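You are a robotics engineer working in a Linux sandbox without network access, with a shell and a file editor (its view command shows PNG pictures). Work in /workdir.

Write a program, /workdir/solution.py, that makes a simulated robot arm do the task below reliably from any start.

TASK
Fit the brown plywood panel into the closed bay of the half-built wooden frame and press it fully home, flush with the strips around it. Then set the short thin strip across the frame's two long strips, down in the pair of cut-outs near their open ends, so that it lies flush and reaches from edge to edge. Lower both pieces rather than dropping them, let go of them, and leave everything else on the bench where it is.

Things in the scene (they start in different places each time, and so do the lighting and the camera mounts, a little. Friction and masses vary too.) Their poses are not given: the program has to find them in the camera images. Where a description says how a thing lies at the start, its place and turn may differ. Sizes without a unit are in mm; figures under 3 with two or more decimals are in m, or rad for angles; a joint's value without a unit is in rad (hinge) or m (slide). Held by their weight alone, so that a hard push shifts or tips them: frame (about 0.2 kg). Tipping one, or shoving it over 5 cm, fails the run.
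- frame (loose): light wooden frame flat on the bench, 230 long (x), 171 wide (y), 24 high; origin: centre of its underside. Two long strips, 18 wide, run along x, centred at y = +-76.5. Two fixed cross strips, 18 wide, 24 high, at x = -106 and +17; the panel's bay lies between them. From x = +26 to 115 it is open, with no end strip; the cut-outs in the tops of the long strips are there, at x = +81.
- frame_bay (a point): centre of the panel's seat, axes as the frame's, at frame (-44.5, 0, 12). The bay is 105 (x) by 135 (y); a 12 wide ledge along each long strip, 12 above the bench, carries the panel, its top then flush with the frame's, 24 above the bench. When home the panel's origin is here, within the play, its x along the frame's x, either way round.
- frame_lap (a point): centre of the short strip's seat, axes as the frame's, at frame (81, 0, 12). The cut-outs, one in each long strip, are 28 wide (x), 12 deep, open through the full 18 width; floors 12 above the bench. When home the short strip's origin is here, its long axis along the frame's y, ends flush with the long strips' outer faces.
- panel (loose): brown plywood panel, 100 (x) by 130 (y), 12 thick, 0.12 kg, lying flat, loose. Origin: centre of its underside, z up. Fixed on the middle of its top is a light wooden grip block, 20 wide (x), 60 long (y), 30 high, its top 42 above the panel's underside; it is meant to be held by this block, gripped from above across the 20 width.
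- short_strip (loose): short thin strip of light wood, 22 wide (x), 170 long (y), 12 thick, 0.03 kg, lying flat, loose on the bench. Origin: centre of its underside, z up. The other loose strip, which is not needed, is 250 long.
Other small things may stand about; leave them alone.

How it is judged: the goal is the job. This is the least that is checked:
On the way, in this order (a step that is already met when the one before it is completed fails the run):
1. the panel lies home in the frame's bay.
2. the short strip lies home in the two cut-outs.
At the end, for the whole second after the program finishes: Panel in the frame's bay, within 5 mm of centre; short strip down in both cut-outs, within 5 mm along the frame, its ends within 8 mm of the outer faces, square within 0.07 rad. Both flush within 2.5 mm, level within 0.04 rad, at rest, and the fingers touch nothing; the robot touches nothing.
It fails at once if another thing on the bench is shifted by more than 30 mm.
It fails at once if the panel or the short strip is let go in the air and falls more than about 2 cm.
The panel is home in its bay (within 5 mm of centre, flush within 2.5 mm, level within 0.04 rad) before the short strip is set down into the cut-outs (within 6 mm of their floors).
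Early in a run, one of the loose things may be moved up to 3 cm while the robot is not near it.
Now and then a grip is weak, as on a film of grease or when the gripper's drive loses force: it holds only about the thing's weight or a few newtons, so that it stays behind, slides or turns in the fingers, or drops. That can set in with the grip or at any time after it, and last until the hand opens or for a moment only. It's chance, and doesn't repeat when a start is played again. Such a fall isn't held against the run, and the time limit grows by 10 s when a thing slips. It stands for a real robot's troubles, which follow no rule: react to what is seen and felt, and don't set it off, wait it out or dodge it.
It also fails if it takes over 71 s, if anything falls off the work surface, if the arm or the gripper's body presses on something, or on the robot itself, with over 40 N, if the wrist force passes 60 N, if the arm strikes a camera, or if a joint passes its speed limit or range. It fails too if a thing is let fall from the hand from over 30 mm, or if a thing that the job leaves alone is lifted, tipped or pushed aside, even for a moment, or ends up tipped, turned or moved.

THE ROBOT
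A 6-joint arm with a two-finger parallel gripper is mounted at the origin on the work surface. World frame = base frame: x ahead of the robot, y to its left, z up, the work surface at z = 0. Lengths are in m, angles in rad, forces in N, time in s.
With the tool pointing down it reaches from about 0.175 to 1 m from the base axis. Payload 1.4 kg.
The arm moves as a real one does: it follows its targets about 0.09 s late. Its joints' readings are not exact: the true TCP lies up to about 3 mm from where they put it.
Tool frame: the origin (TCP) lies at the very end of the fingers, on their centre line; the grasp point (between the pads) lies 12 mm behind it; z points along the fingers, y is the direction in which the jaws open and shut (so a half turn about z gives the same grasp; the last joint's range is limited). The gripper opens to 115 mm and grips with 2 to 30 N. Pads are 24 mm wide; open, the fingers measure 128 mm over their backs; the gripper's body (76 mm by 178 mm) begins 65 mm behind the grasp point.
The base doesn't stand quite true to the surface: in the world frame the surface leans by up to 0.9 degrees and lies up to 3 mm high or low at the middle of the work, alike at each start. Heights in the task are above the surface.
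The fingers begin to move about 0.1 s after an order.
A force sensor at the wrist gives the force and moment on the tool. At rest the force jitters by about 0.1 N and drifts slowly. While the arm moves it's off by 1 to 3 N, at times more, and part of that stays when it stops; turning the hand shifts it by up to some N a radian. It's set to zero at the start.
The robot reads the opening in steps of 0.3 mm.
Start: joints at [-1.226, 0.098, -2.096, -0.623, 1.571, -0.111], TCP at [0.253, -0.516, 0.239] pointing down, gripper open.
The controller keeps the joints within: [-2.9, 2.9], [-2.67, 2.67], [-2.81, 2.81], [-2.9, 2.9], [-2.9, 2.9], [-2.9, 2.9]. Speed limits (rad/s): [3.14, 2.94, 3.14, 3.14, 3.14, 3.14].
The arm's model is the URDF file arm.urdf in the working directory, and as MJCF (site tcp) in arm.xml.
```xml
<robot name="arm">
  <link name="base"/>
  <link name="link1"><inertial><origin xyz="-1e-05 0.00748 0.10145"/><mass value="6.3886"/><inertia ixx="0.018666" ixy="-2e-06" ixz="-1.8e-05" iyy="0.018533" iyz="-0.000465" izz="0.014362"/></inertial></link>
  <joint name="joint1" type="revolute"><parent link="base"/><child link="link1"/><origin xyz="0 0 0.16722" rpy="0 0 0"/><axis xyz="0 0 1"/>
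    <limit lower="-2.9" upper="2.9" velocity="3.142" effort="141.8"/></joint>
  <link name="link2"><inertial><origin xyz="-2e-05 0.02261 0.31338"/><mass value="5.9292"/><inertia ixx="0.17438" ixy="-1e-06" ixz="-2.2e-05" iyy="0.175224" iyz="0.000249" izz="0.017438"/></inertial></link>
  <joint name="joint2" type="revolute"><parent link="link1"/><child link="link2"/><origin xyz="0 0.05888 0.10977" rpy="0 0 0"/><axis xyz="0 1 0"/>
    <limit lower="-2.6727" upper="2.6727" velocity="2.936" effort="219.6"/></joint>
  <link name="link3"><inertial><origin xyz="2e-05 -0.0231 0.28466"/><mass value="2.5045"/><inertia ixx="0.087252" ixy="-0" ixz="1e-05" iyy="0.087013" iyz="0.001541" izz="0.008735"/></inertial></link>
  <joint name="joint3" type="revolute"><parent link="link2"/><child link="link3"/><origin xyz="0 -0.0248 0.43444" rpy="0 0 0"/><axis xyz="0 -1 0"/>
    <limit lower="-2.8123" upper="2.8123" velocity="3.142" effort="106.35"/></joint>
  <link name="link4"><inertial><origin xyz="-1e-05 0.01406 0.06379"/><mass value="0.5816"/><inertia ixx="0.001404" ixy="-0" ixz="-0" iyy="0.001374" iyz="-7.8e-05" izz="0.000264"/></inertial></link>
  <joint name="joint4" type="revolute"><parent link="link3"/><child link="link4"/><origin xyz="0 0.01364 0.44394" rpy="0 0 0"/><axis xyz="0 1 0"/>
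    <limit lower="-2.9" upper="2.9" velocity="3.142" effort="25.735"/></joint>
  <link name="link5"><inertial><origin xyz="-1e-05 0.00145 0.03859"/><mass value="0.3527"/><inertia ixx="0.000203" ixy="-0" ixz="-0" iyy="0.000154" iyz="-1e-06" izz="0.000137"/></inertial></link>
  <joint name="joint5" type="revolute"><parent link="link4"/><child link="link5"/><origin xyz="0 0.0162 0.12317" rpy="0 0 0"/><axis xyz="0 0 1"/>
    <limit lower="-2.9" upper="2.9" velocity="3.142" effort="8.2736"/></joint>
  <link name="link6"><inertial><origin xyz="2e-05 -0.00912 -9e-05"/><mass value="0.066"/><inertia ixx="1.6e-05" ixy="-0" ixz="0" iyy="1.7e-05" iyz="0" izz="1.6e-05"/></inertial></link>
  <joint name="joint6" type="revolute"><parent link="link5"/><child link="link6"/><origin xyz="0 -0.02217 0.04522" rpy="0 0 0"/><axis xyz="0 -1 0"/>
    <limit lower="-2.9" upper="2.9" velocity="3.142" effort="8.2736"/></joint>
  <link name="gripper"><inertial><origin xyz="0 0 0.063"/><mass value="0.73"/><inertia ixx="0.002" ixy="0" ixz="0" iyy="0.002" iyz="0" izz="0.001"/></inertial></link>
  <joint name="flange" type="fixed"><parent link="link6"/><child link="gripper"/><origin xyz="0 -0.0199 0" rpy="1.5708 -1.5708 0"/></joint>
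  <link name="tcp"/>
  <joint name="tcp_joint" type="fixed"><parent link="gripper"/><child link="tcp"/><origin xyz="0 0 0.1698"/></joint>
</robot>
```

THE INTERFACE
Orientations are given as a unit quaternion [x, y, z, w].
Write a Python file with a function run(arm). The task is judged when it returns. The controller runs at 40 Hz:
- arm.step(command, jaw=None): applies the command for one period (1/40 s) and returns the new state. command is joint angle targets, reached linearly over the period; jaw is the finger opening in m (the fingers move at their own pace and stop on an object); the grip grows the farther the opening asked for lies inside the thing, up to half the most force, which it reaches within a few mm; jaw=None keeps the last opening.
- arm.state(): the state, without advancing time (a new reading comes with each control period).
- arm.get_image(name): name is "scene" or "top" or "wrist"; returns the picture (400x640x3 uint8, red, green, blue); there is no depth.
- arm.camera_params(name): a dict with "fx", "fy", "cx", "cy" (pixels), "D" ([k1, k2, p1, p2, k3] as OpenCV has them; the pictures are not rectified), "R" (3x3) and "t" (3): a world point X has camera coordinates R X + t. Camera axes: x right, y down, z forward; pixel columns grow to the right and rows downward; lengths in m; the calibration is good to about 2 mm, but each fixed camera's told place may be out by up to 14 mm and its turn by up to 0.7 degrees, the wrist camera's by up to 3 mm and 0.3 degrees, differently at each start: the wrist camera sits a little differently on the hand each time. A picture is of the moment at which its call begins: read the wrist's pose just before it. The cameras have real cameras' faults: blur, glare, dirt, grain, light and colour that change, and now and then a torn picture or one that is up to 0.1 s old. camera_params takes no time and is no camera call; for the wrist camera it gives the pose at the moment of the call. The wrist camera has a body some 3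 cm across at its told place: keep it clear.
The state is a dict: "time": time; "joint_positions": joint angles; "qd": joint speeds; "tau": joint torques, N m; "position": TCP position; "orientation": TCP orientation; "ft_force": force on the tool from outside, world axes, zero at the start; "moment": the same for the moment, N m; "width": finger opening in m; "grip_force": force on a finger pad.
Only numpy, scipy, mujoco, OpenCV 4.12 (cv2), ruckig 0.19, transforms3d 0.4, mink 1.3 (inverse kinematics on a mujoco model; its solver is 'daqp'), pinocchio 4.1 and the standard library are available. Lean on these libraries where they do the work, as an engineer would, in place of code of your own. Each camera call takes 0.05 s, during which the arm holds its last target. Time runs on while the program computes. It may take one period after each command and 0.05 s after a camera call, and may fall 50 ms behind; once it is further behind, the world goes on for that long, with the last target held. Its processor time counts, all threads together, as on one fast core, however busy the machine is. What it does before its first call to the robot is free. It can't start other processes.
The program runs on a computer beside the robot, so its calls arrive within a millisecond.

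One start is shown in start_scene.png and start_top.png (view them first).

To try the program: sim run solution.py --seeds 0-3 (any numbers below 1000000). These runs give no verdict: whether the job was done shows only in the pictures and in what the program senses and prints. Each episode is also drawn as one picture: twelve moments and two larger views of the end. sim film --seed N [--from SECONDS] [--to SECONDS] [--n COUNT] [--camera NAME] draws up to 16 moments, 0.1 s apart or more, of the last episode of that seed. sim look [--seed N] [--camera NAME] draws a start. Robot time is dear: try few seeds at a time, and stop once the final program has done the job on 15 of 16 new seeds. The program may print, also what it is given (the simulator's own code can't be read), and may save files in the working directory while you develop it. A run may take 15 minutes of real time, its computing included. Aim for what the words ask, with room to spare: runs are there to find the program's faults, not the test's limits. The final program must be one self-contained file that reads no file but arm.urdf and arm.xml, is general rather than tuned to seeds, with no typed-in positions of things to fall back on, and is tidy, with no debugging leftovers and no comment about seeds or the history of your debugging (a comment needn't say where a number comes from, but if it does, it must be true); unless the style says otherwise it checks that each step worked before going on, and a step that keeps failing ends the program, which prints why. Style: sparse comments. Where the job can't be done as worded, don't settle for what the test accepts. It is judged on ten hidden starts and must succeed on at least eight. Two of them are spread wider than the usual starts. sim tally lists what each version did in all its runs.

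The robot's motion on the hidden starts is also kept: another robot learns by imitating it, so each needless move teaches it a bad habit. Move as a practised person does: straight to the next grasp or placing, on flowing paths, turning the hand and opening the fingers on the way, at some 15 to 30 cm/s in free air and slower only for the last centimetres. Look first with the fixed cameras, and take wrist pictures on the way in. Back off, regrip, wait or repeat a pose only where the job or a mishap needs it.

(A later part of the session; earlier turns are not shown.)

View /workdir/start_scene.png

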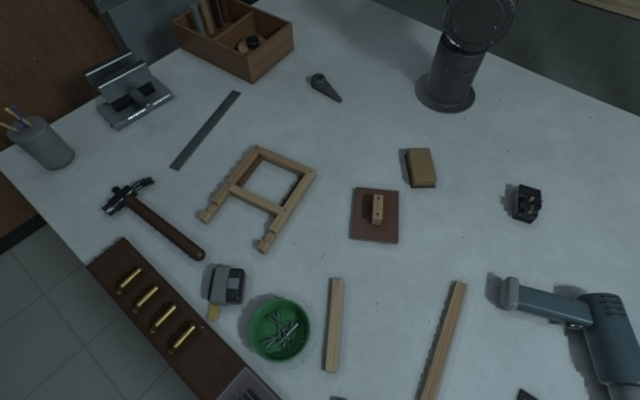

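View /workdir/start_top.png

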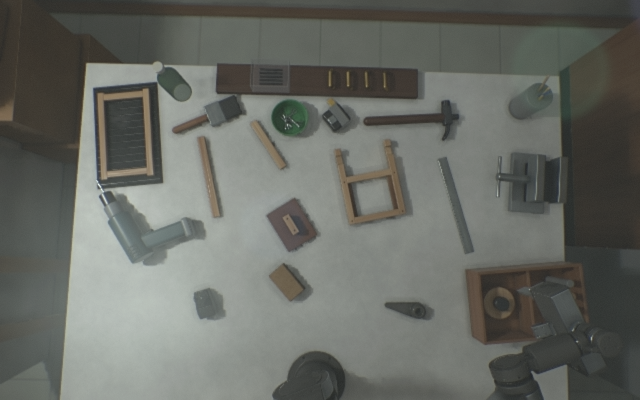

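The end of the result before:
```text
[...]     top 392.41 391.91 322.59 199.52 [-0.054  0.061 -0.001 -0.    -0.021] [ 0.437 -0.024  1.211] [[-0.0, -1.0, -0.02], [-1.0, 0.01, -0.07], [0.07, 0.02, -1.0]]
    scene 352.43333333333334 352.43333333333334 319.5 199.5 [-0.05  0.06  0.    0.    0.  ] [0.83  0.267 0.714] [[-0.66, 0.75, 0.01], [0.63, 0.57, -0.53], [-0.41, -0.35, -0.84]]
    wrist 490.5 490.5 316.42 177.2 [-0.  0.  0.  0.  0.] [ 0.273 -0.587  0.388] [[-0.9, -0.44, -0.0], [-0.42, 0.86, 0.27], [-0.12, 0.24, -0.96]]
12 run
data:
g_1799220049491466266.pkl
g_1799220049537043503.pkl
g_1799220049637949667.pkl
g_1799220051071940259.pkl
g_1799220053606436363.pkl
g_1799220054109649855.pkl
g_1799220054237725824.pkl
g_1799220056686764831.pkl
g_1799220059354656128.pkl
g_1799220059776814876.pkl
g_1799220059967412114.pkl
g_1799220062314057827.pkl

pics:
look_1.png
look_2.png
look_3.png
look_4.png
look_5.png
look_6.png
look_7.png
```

```bash
cd /workdir; cat > m.py <<'E'
import pickle,glob,cv2,numpy as np
D=[pickle.load(open(f,'rb')) for f in sorted(glob.glob('data/g_*'))]
for n in('top','scene'):
    ims=[d[n][1][0][:,:,::-1] for d in D]
    cv2.imwrite(f'pics/m_{n}.png',np.vstack([np.hstack(ims[i:i+3]) for i in range(0,12,3)]))
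cv2.imwrite('pics/m_w.png',np.hstack([d['wrist'][1][0][:,:,::-1] for d in D[:2]]))
from scipy.spatial.transform import Rotation as Ro
d=D[0];s=d['state'];Rt=Ro.from_quat(s['orientation']).as_matrix();p=d['wrist'][0];R=np.array(p['R']);c=-R.T@np.array(p['t'])
print(Rt.T@(c-s['position']),'\n',Rt.T@R.T,p)
E
python m.py
```

View /workdir/pics/m_top.png

View /workdir/pics/m_scene.png

View /workdir/pics/m_w.png

```text
[ 0.07216823  0.0132908  -0.15002121] 
 [[ 9.50656714e-04 -9.62649663e-01 -2.70748449e-01]
 [ 9.99998979e-01  1.20400527e-03 -7.69642553e-04]
 [ 1.06687870e-03 -2.70747441e-01  9.62649825e-01]] {'fx': 490.5, 'fy': 490.5, 'cx': 316.42, 'cy': 177.2, 'D': array([-0.,  0.,  0.,  0.,  0.]), 'R': array([[-0.8974922 , -0.44102871, -0.00119216],
       [-0.42471824,  0.86356576,  0.27178779],
       [-0.11883671,  0.24443375, -0.96235647]]), 't': array([-0.01345073,  0.51738432,  0.54931219])}
```

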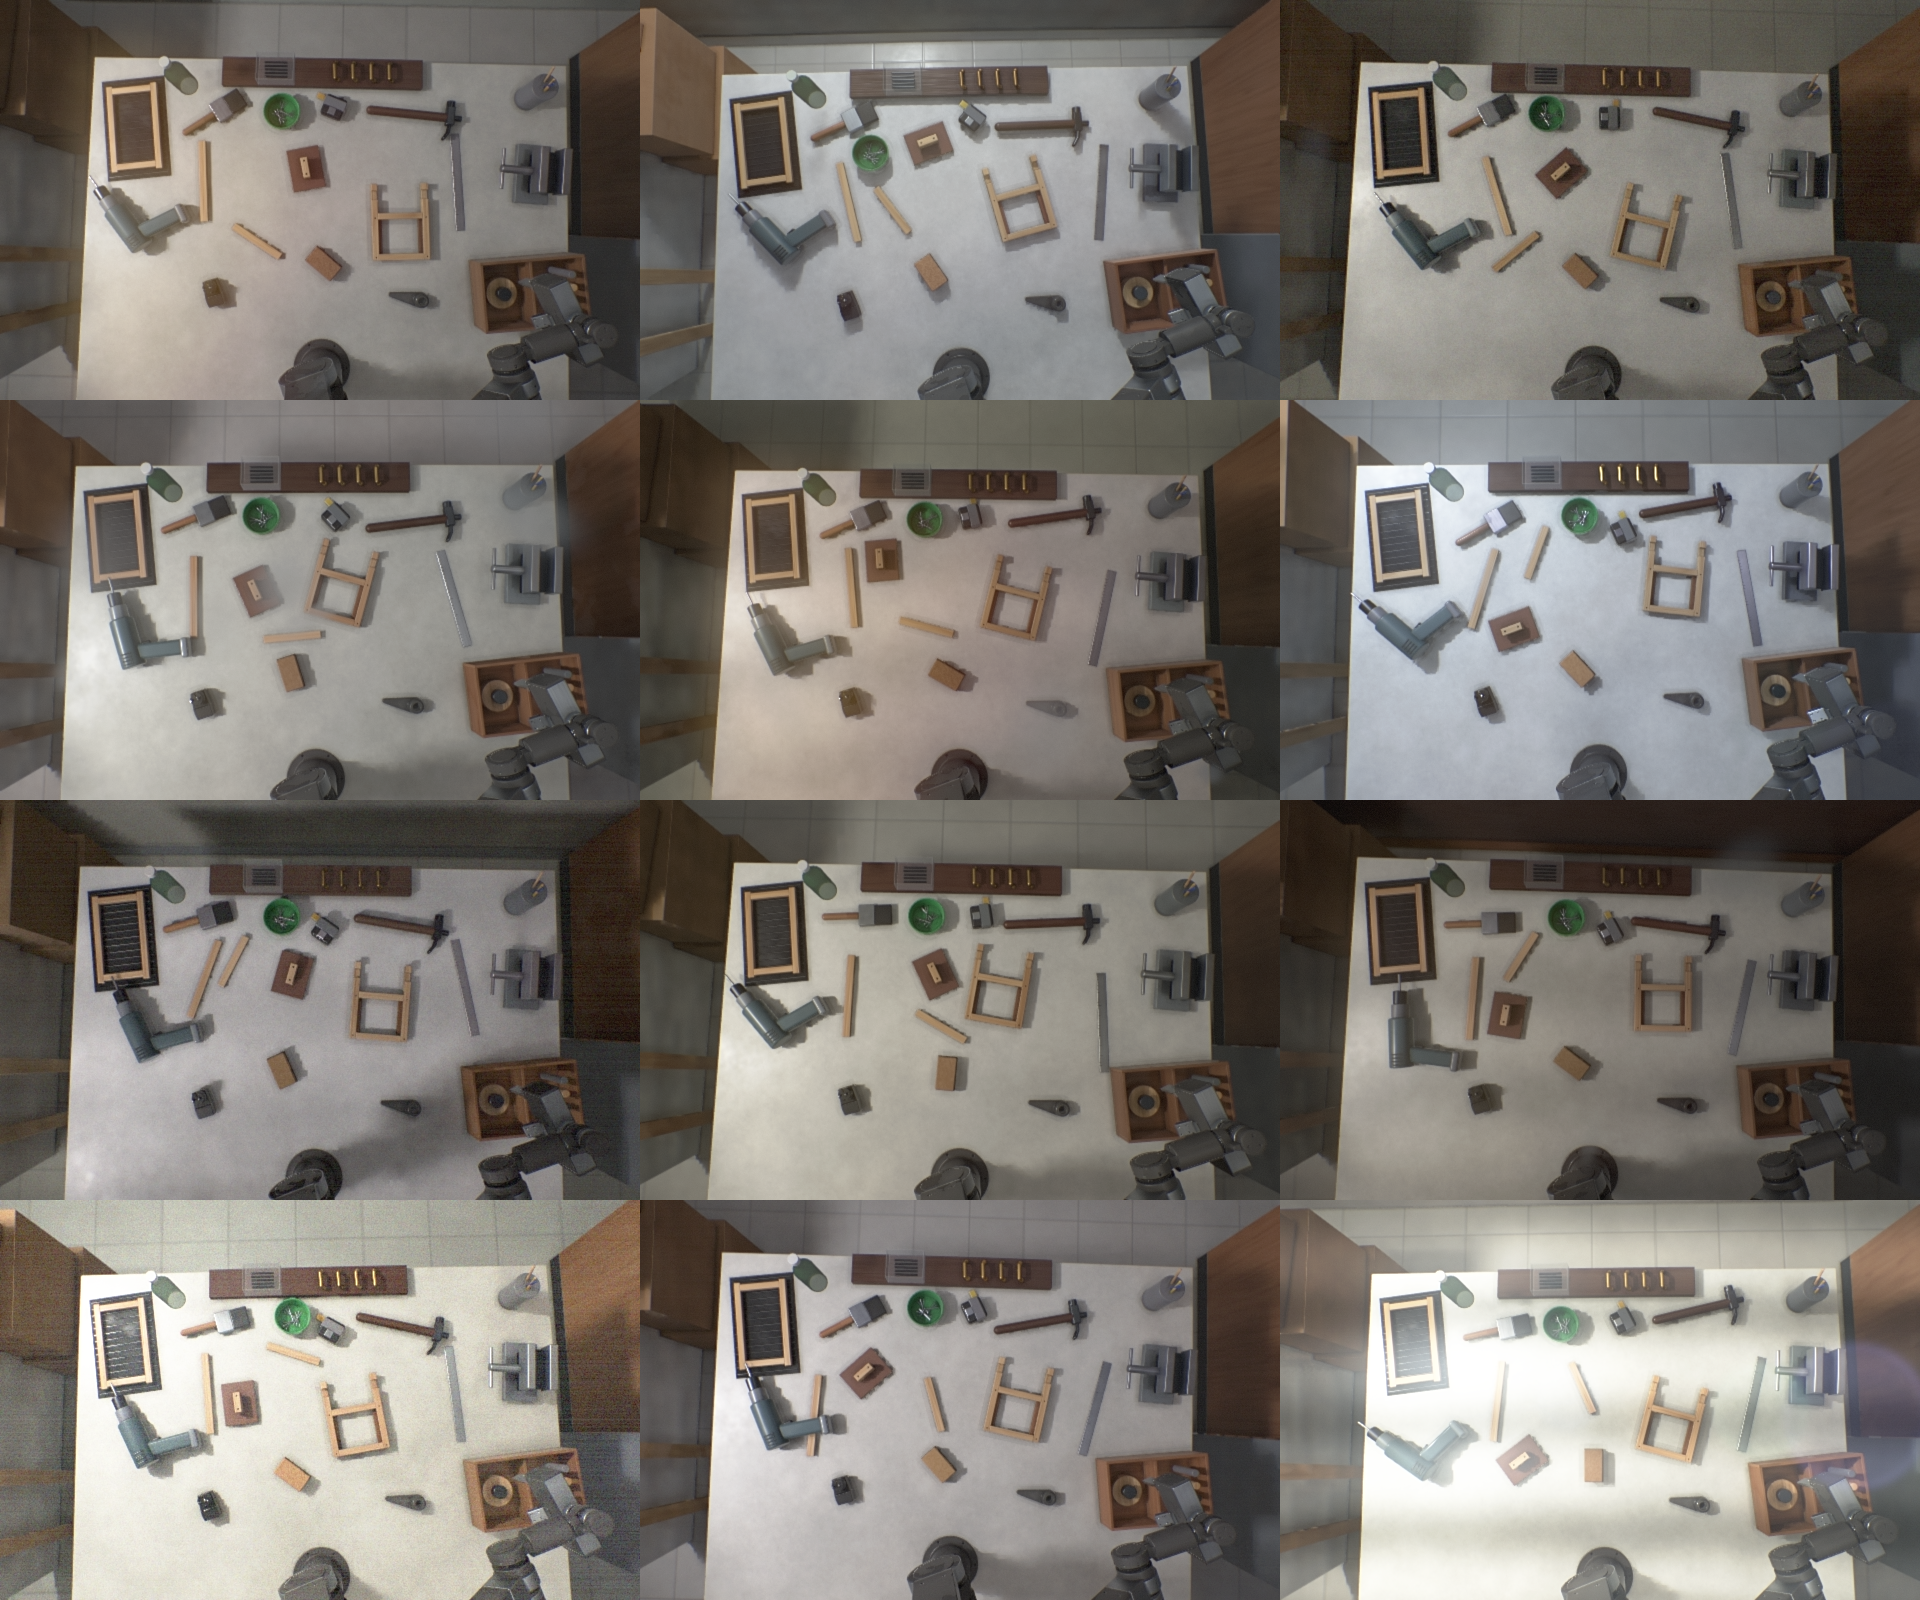

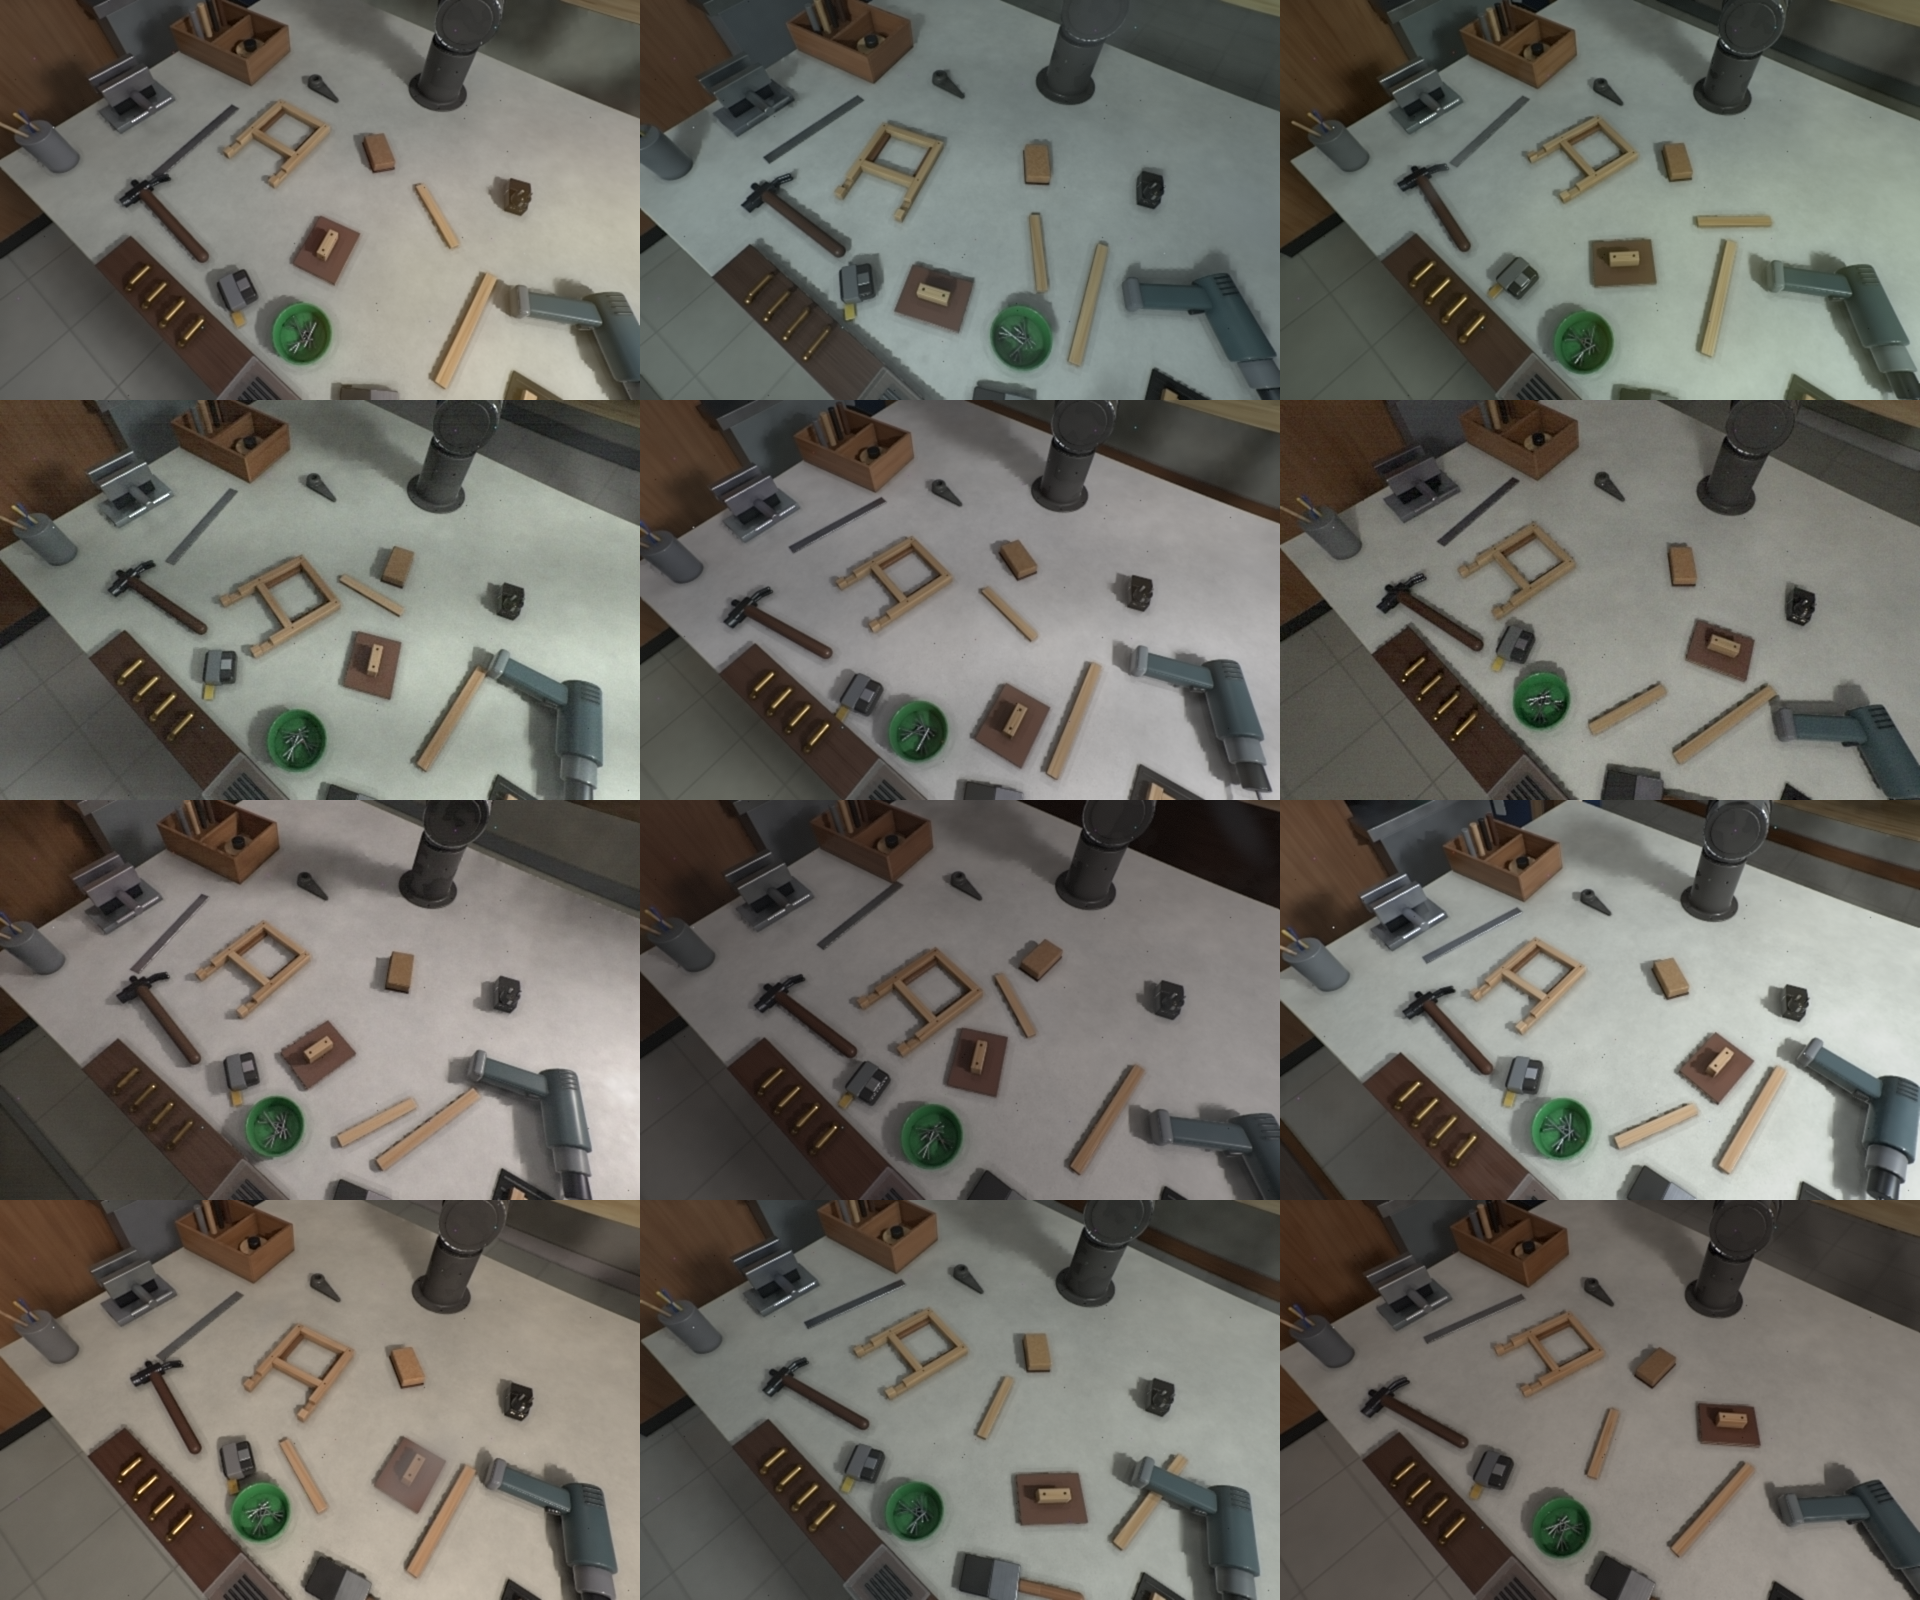

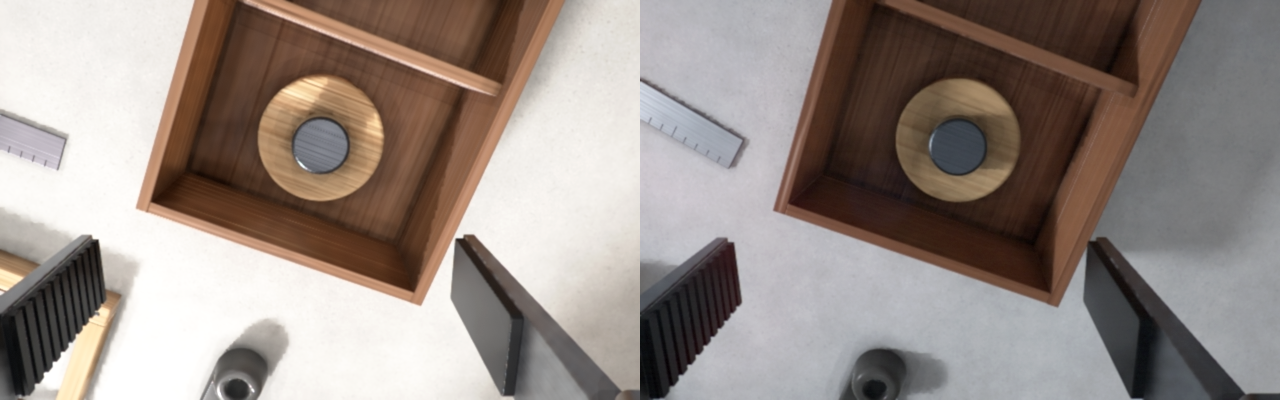

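```bash
cd /workdir; cat > m2.py <<'E'
import pickle,glob,cv2,numpy as np
D=[pickle.load(open(f,'rb')) for f in sorted(glob.glob('data/g_*'))]
res=.003
xs=np.arange(.15,.9,res); ys=np.arange(-.5,.5,res)
X,Y=np.meshgrid(xs,ys,indexing='ij')
def ortho(p,im,z=.015):
    P=np.stack([X,Y,X*0+z],-1).reshape(-1,3)
    K=np.array([[p['fx'],0,p['cx']],[0,p['fy'],p['cy']],[0,0,1]])
    uv=cv2.projectPoints(P,cv2.Rodrigues(np.array(p['R']))[0],np.array(p['t']),K,np.array(p['D']))[0].reshape(X.shape+(2,)).astype('f4')
    return cv2.remap(im,uv,None,cv2.INTER_LINEAR)
rows=[]
for i in (0,3,6,8,9,11):
    r=[]
    for n in('top','scene'):
        o=ortho(D[i][n][0],D[i][n][1][0]); 
        sm=cv2.resize(o,None,fx=.25,fy=.25,interpolation=cv2.INTER_AREA)
        bg=cv2.resize(cv2.medianBlur(sm,21),o.shape[1::-1])
        L=np.log(o+4.)-np.log(bg+4.)
        f=lambda a:cv2.cvtColor(np.clip(a*255,0,255).astype('u1'),cv2.COLOR_GRAY2BGR)
        r+=[np.clip(np.exp(L)*170,0,255).astype('u1')[:,:,::-1],f((L[...,0]-L[...,2])*1.2+.1),f((L[...,1]-L[...,2])*2+.1)]
    rows.append(np.hstack(r))
cv2.imwrite('pics/o.png',np.vstack(rows))
E
python m2.py
```

View /workdir/pics/o.png

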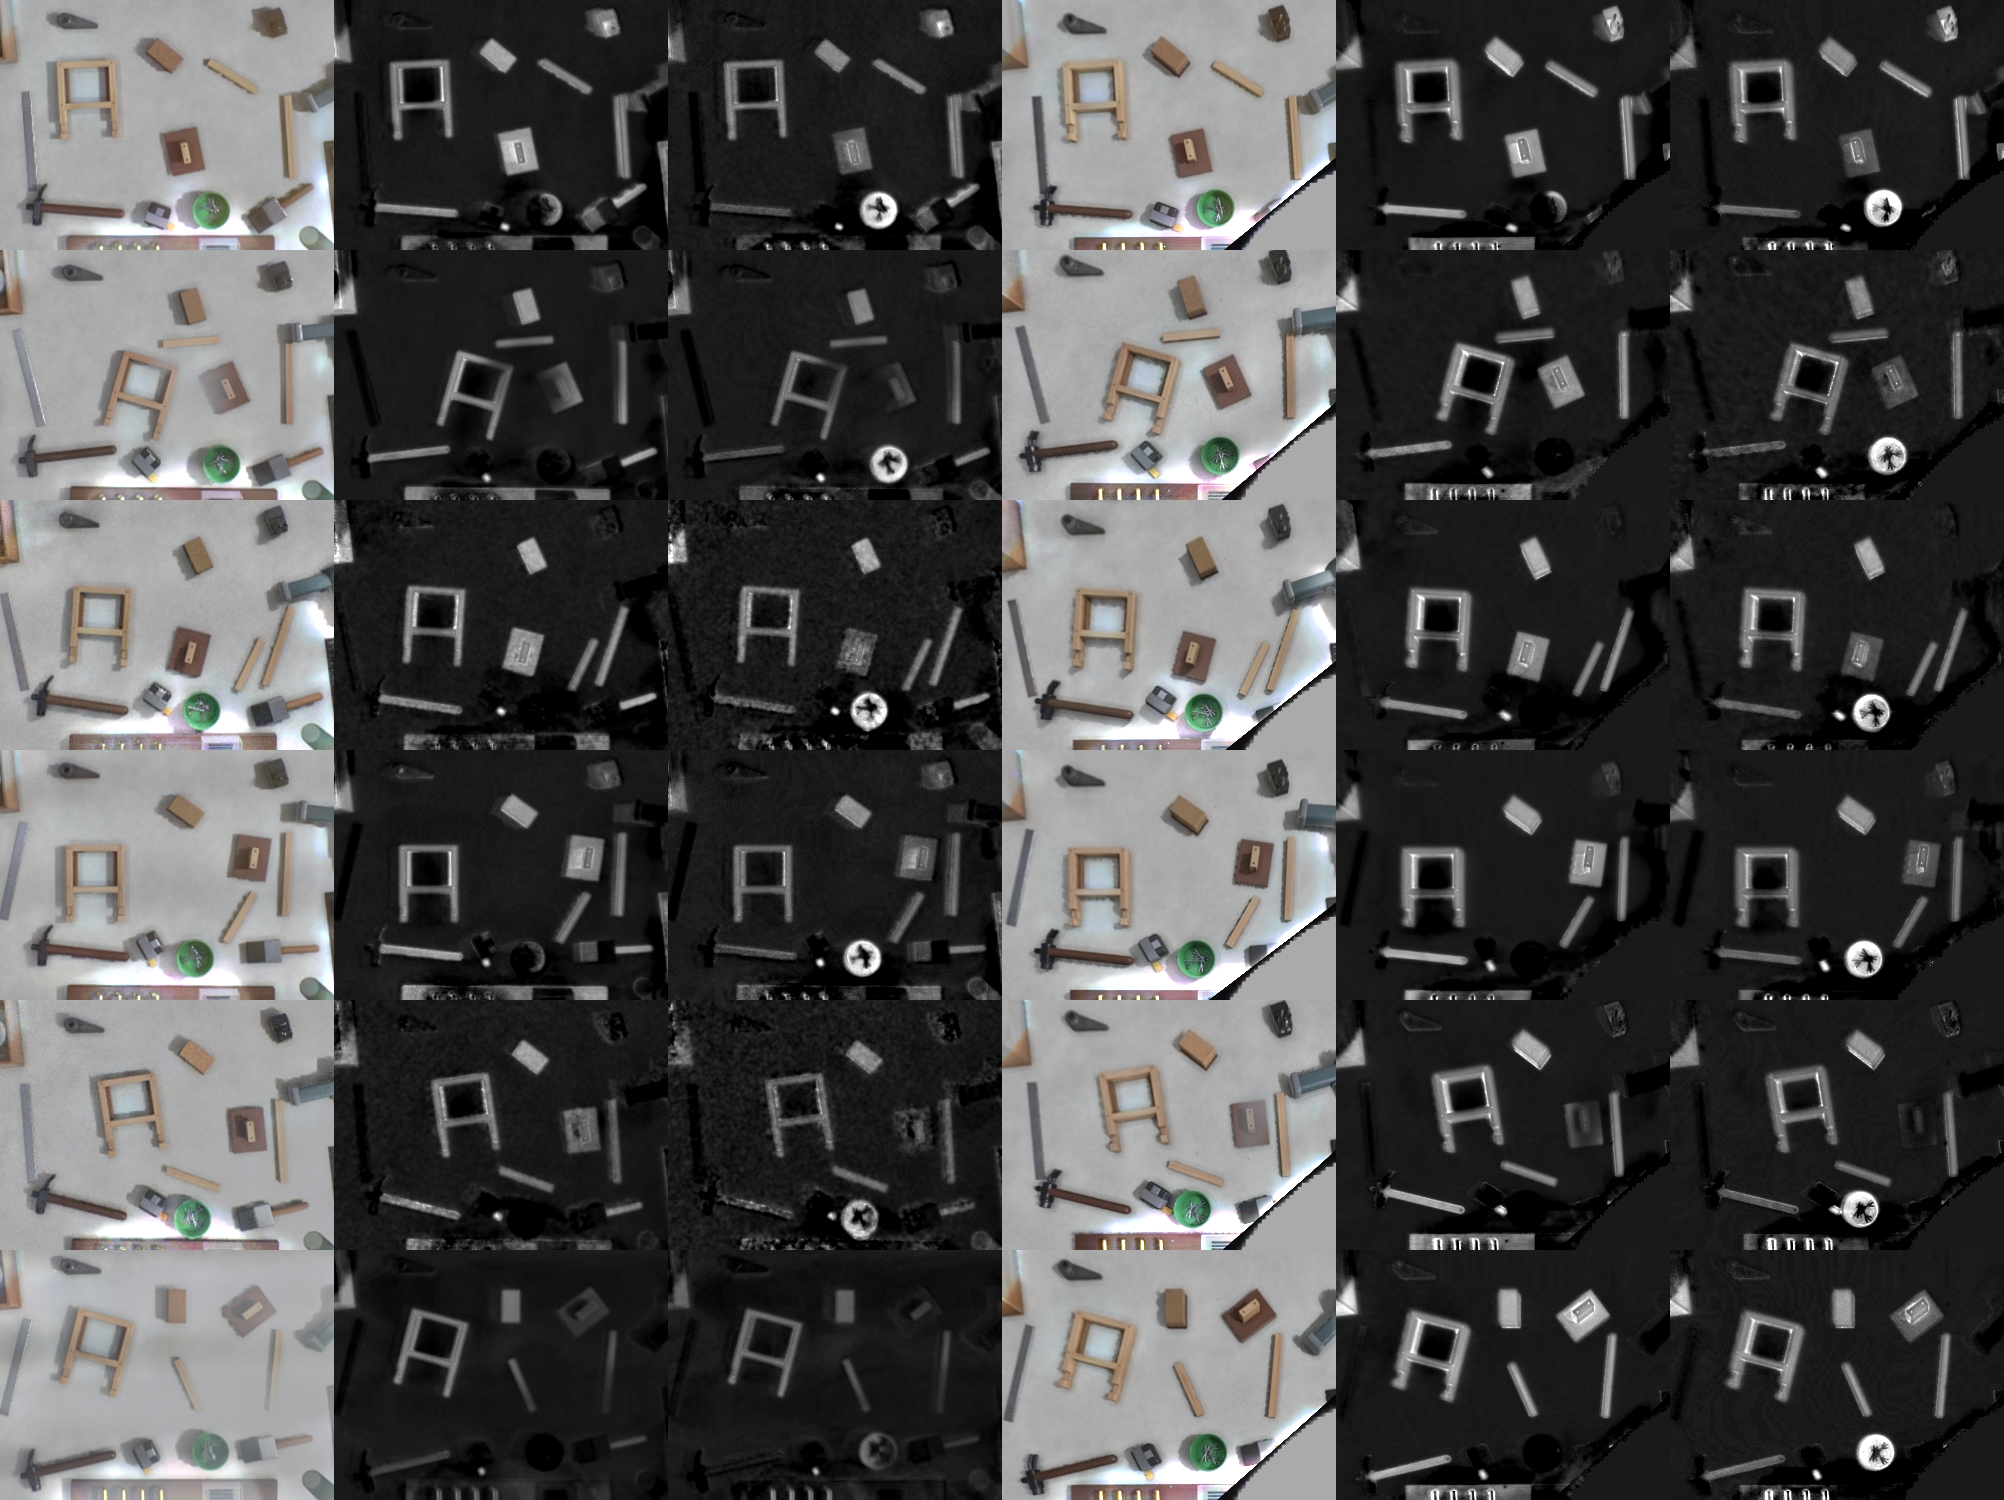

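```bash
cd /workdir; cat > coarse.py <<'E'
import pickle,glob,cv2,numpy as np,time
cv2.setNumThreads(1)
D=[pickle.load(open(f,'rb')) for f in sorted(glob.glob('data/g_*'))]
res=.004
xs=np.arange(.15,.9,res); ys=np.arange(-.55,.55,res)
X,Y=np.meshgrid(xs,ys,indexing='ij')
def ortho(p,im,z=.012):
    P=np.stack([X,Y,X*0+z],-1).reshape(-1,3)
    K=np.array([[p['fx'],0,p['cx']],[0,p['fy'],p['cy']],[0,0,1]])
    uv=cv2.projectPoints(P,cv2.Rodrigues(np.array(p['R']))[0],np.array(p['t']),K,np.array(p['D']))[0].reshape(X.shape+(2,)).astype('f4')
    return cv2.remap(im,uv,None,cv2.INTER_LINEAR,borderMode=cv2.BORDER_REPLICATE)
def field(I,eps):
    g=np.dstack([cv2.Sobel(I,-1,0,1),cv2.Sobel(I,-1,1,0)])/8
    return g/np.sqrt((g**2).sum(-1,keepdims=True)+eps**2)
R={'frame':[(-115,115,67.5,85.5),(-115,115,-85.5,-67.5),(-115,-97,-70,70),(8,26,-70,70),(-97,8,55.5,70),(-97,8,-70,-55.5)],'panel':[(-50,50,-65,65)],'strip':[(-11,11,-85,85)]}
def tmpl(name,a):
    r=max(np.hypot(max(abs(b[0]),abs(b[1])),max(abs(b[2]),abs(b[3]))) for b in R[name])
    n=int(r/4)+7; u=(np.arange(-n*4,n*4+4)-1.5)
    U,V=np.meshgrid(u,u,indexing='ij'); x=np.cos(a)*U+np.sin(a)*V; y=-np.sin(a)*U+np.cos(a)*V
    m=sum((x>b[0])&(x<b[1])&(y>b[2])&(y<b[3]) for b in R[name])>0
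    if name=='strip': m=m*1.-1.5*((abs(x)<11)&(abs(y)>90)&(abs(y)<108))
    m=cv2.GaussianBlur(cv2.resize(m.astype('f4'),None,fx=.25,fy=.25,interpolation=cv2.INTER_AREA),(0,0),.7)
    g=np.dstack([cv2.Sobel(m,-1,0,1),cv2.Sobel(m,-1,1,0)])
    return g/np.linalg.norm(g,axis=-1).sum()
A={'frame':np.radians(np.arange(0,360,6)),'panel':np.radians(np.arange(0,180,7.5)),'strip':np.radians(np.arange(0,180,5))}
T={k:[tmpl(k,a) for a in A[k]] for k in R}
def detect(d):
  F={}
  for n in('top','scene'):
    o=np.log(ortho(d[n][0],d[n][1][0]).astype('f4')+4)
    F[n]=field(cv2.GaussianBlur(o[...,0]-o[...,2],(0,0),.8),.02)
  out={}
  for k in R:
    S={}
    for n in F:
        p=T[k][0].shape[0]//2; f=cv2.copyMakeBorder(F[n],p,p,p,p,cv2.BORDER_CONSTANT)
        S[n]=np.array([cv2.matchTemplate(f,t,cv2.TM_CCORR) for t in T[k]])
    tot=(S['top']+np.array([cv2.dilate(s,np.ones((13,13),'u1')) for s in S['scene']]))/2
    c=[]
    for _ in range(3):
        a,i,j=np.unravel_index(tot.argmax(),tot.shape); c.append((xs[i],ys[j],A[k][a],tot[a,i,j],S['top'][a,i,j])); tot[:,max(i-10,0):i+11,max(j-10,0):j+11]=-1
    out[k]=np.array(c)
  return out
if __name__=='__main__':
  for d in D:
    t=time.time(); o=detect(d); print('%.2f'%(time.time()-t))
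    for k in o: print('  ',k,np.round(o[k],2).tolist())
E
python coarse.py
```

```text
2.35
   frame [[0.45, -0.24, 0.0, 0.8, 0.86], [0.36, -0.25, 3.25, 0.6, 0.63], [0.49, -0.23, 0.1, 0.51, 0.4]]
   panel [[0.6, 0.05, 1.83, 0.95, 0.95], [0.59, 0.09, 1.83, 0.53, 0.13], [0.49, 0.39, 1.7, 0.52, 0.5]]
   strip [[0.38, 0.19, 2.53, 0.62, 0.62], [0.78, -0.29, 2.97, 0.55, 0.6], [0.78, -0.21, 3.05, 0.55, 0.55]]
2.41
   frame [[0.52, -0.17, 0.21, 0.86, 0.9], [0.43, -0.19, 3.35, 0.64, 0.67], [0.57, -0.16, 0.21, 0.6, 0.4]]
   panel [[0.69, 0.1, 0.39, 0.92, 0.91], [0.74, 0.11, 0.39, 0.57, 0.22], [0.29, -0.49, 0.13, 0.54, 0.55]]
   strip [[0.49, 0.22, 2.18, 0.65, 0.64], [0.42, -0.19, 0.26, 0.57, 0.61], [0.48, 0.34, 1.75, 0.55, 0.55]]
2.31
   frame [[0.46, -0.15, 6.07, 0.88, 0.92], [0.37, -0.13, 2.93, 0.62, 0.65], [0.47, -0.11, 6.07, 0.48, 0.15]]
   panel [[0.62, 0.11, 0.79, 0.96, 0.95], [0.57, 0.15, 0.79, 0.6, 0.32], [0.31, -0.5, 0.13, 0.53, 0.55]]
   strip [[0.38, 0.24, 0.7, 0.68, 0.69], [0.8, -0.26, 2.97, 0.57, 0.57], [0.51, 0.29, 1.92, 0.56, 0.56]]
2.28
   frame [[0.59, -0.08, 5.97, 0.84, 0.9], [0.5, -0.05, 2.93, 0.61, 0.63], [0.54, -0.07, 5.97, 0.56, 0.35]]
   panel [[0.56, 0.18, 1.96, 0.85, 0.76], [0.52, 0.16, 1.96, 0.58, 0.2], [0.3, -0.5, 0.13, 0.53, 0.54]]
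   strip [[0.42, 0.07, 0.09, 0.67, 0.68], [0.77, -0.31, 0.0, 0.57, 0.58], [0.59, 0.37, 1.48, 0.56, 0.56]]
2.45
   frame [[0.53, -0.16, 6.07, 0.85, 0.89], [0.45, -0.14, 2.93, 0.62, 0.64], [0.48, -0.19, 4.5, 0.45, 0.42]]
   panel [[0.65, 0.25, 1.7, 0.95, 0.95], [0.65, 0.3, 0.26, 0.54, 0.56], [0.28, -0.5, 0.13, 0.51, 0.55]]
   strip [[0.44, 0.11, 2.88, 0.67, 0.67], [0.77, -0.22, 0.09, 0.56, 0.58], [0.78, -0.3, 0.26, 0.54, 0.54]]
2.41
   frame [[0.59, -0.24, 6.18, 0.86, 0.89], [0.5, -0.23, 3.04, 0.62, 0.64], [0.54, -0.27, 4.61, 0.45, 0.45]]
   panel [[0.43, 0.25, 0.39, 0.93, 0.92], [0.53, -0.27, 1.44, 0.54, 0.54], [0.29, -0.5, 0.13, 0.51, 0.52]]
   strip [[0.67, 0.18, 1.22, 0.68, 0.69], [0.8, -0.32, 0.26, 0.55, 0.55], [0.79, -0.22, 0.09, 0.55, 0.55]]
2.45
   frame [[0.53, -0.2, 6.18, 0.83, 0.89], [0.44, -0.2, 3.14, 0.61, 0.64], [0.57, -0.2, 6.18, 0.56, 0.39]]
   panel [[0.6, 0.07, 1.31, 0.95, 0.95], [0.65, 0.05, 1.31, 0.66, 0.41], [0.64, 0.28, 1.18, 0.57, 0.58]]
   strip [[0.64, 0.25, 1.13, 0.69, 0.7], [0.63, 0.32, 1.22, 0.56, 0.57], [0.75, -0.29, 3.05, 0.56, 0.59]]
2.45
   frame [[0.57, -0.11, 6.18, 0.87, 0.91], [0.48, -0.09, 2.93, 0.64, 0.67], [0.53, -0.1, 6.18, 0.47, 0.38]]
   panel [[0.6, 0.09, 2.09, 0.93, 0.93], [0.52, -0.14, 1.44, 0.52, 0.53], [0.53, -0.07, 1.44, 0.51, 0.52]]
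   strip [[0.44, 0.06, 2.62, 0.68, 0.69], [0.47, -0.09, 2.97, 0.59, 0.6], [0.77, -0.27, 0.0, 0.57, 0.59]]
2.52
   frame [[0.55, -0.22, 0.0, 0.85, 0.9], [0.46, -0.22, 3.14, 0.62, 0.63], [0.59, -0.22, 0.0, 0.6, 0.43]]
   panel [[0.47, 0.25, 1.44, 0.95, 0.94], [0.52, 0.25, 1.44, 0.6, 0.33], [0.51, -0.25, 1.57, 0.51, 0.53]]
   strip [[0.65, 0.22, 1.05, 0.7, 0.69], [0.45, -0.22, 0.0, 0.57, 0.57], [0.56, 0.36, 1.57, 0.55, 0.54]]
2.60
   frame [[0.49, -0.11, 0.1, 0.83, 0.89], [0.41, -0.12, 3.35, 0.63, 0.64], [0.45, -0.11, 0.21, 0.53, 0.35]]
   panel [[0.54, 0.24, 1.7, 0.84, 0.9], [0.49, 0.24, 1.7, 0.55, 0.32], [0.3, -0.5, 0.13, 0.52, 0.52]]
   strip [[0.69, 0.07, 2.79, 0.67, 0.66], [0.76, -0.28, 2.97, 0.58, 0.59], [0.39, -0.12, 0.17, 0.56, 0.56]]
2.55
   frame [[0.51, -0.19, 6.07, 0.88, 0.93], [0.42, -0.17, 2.93, 0.64, 0.68], [0.46, -0.23, 4.5, 0.44, 0.42]]
   panel [[0.58, 0.27, 0.79, 0.94, 0.93], [0.29, -0.5, 0.13, 0.53, 0.55], [0.46, -0.22, 1.44, 0.52, 0.54]]
   strip [[0.49, 0.06, 1.83, 0.68, 0.7], [0.52, 0.43, 1.48, 0.59, 0.56], [0.41, -0.17, 2.97, 0.57, 0.59]]
2.56
   frame [[0.46, -0.21, 5.97, 0.83, 0.88], [0.37, -0.18, 2.83, 0.6, 0.64], [0.5, -0.22, 5.97, 0.55, 0.4]]
   panel [[0.33, 0.25, 0.65, 0.83, 0.7], [0.41, -0.23, 1.31, 0.53, 0.52], [0.26, -0.49, 1.57, 0.51, 0.45]]
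   strip [[0.55, 0.06, 2.01, 0.66, 0.62], [0.35, -0.18, 2.88, 0.53, 0.59], [0.48, 0.33, 1.48, 0.53, 0.51]]
```

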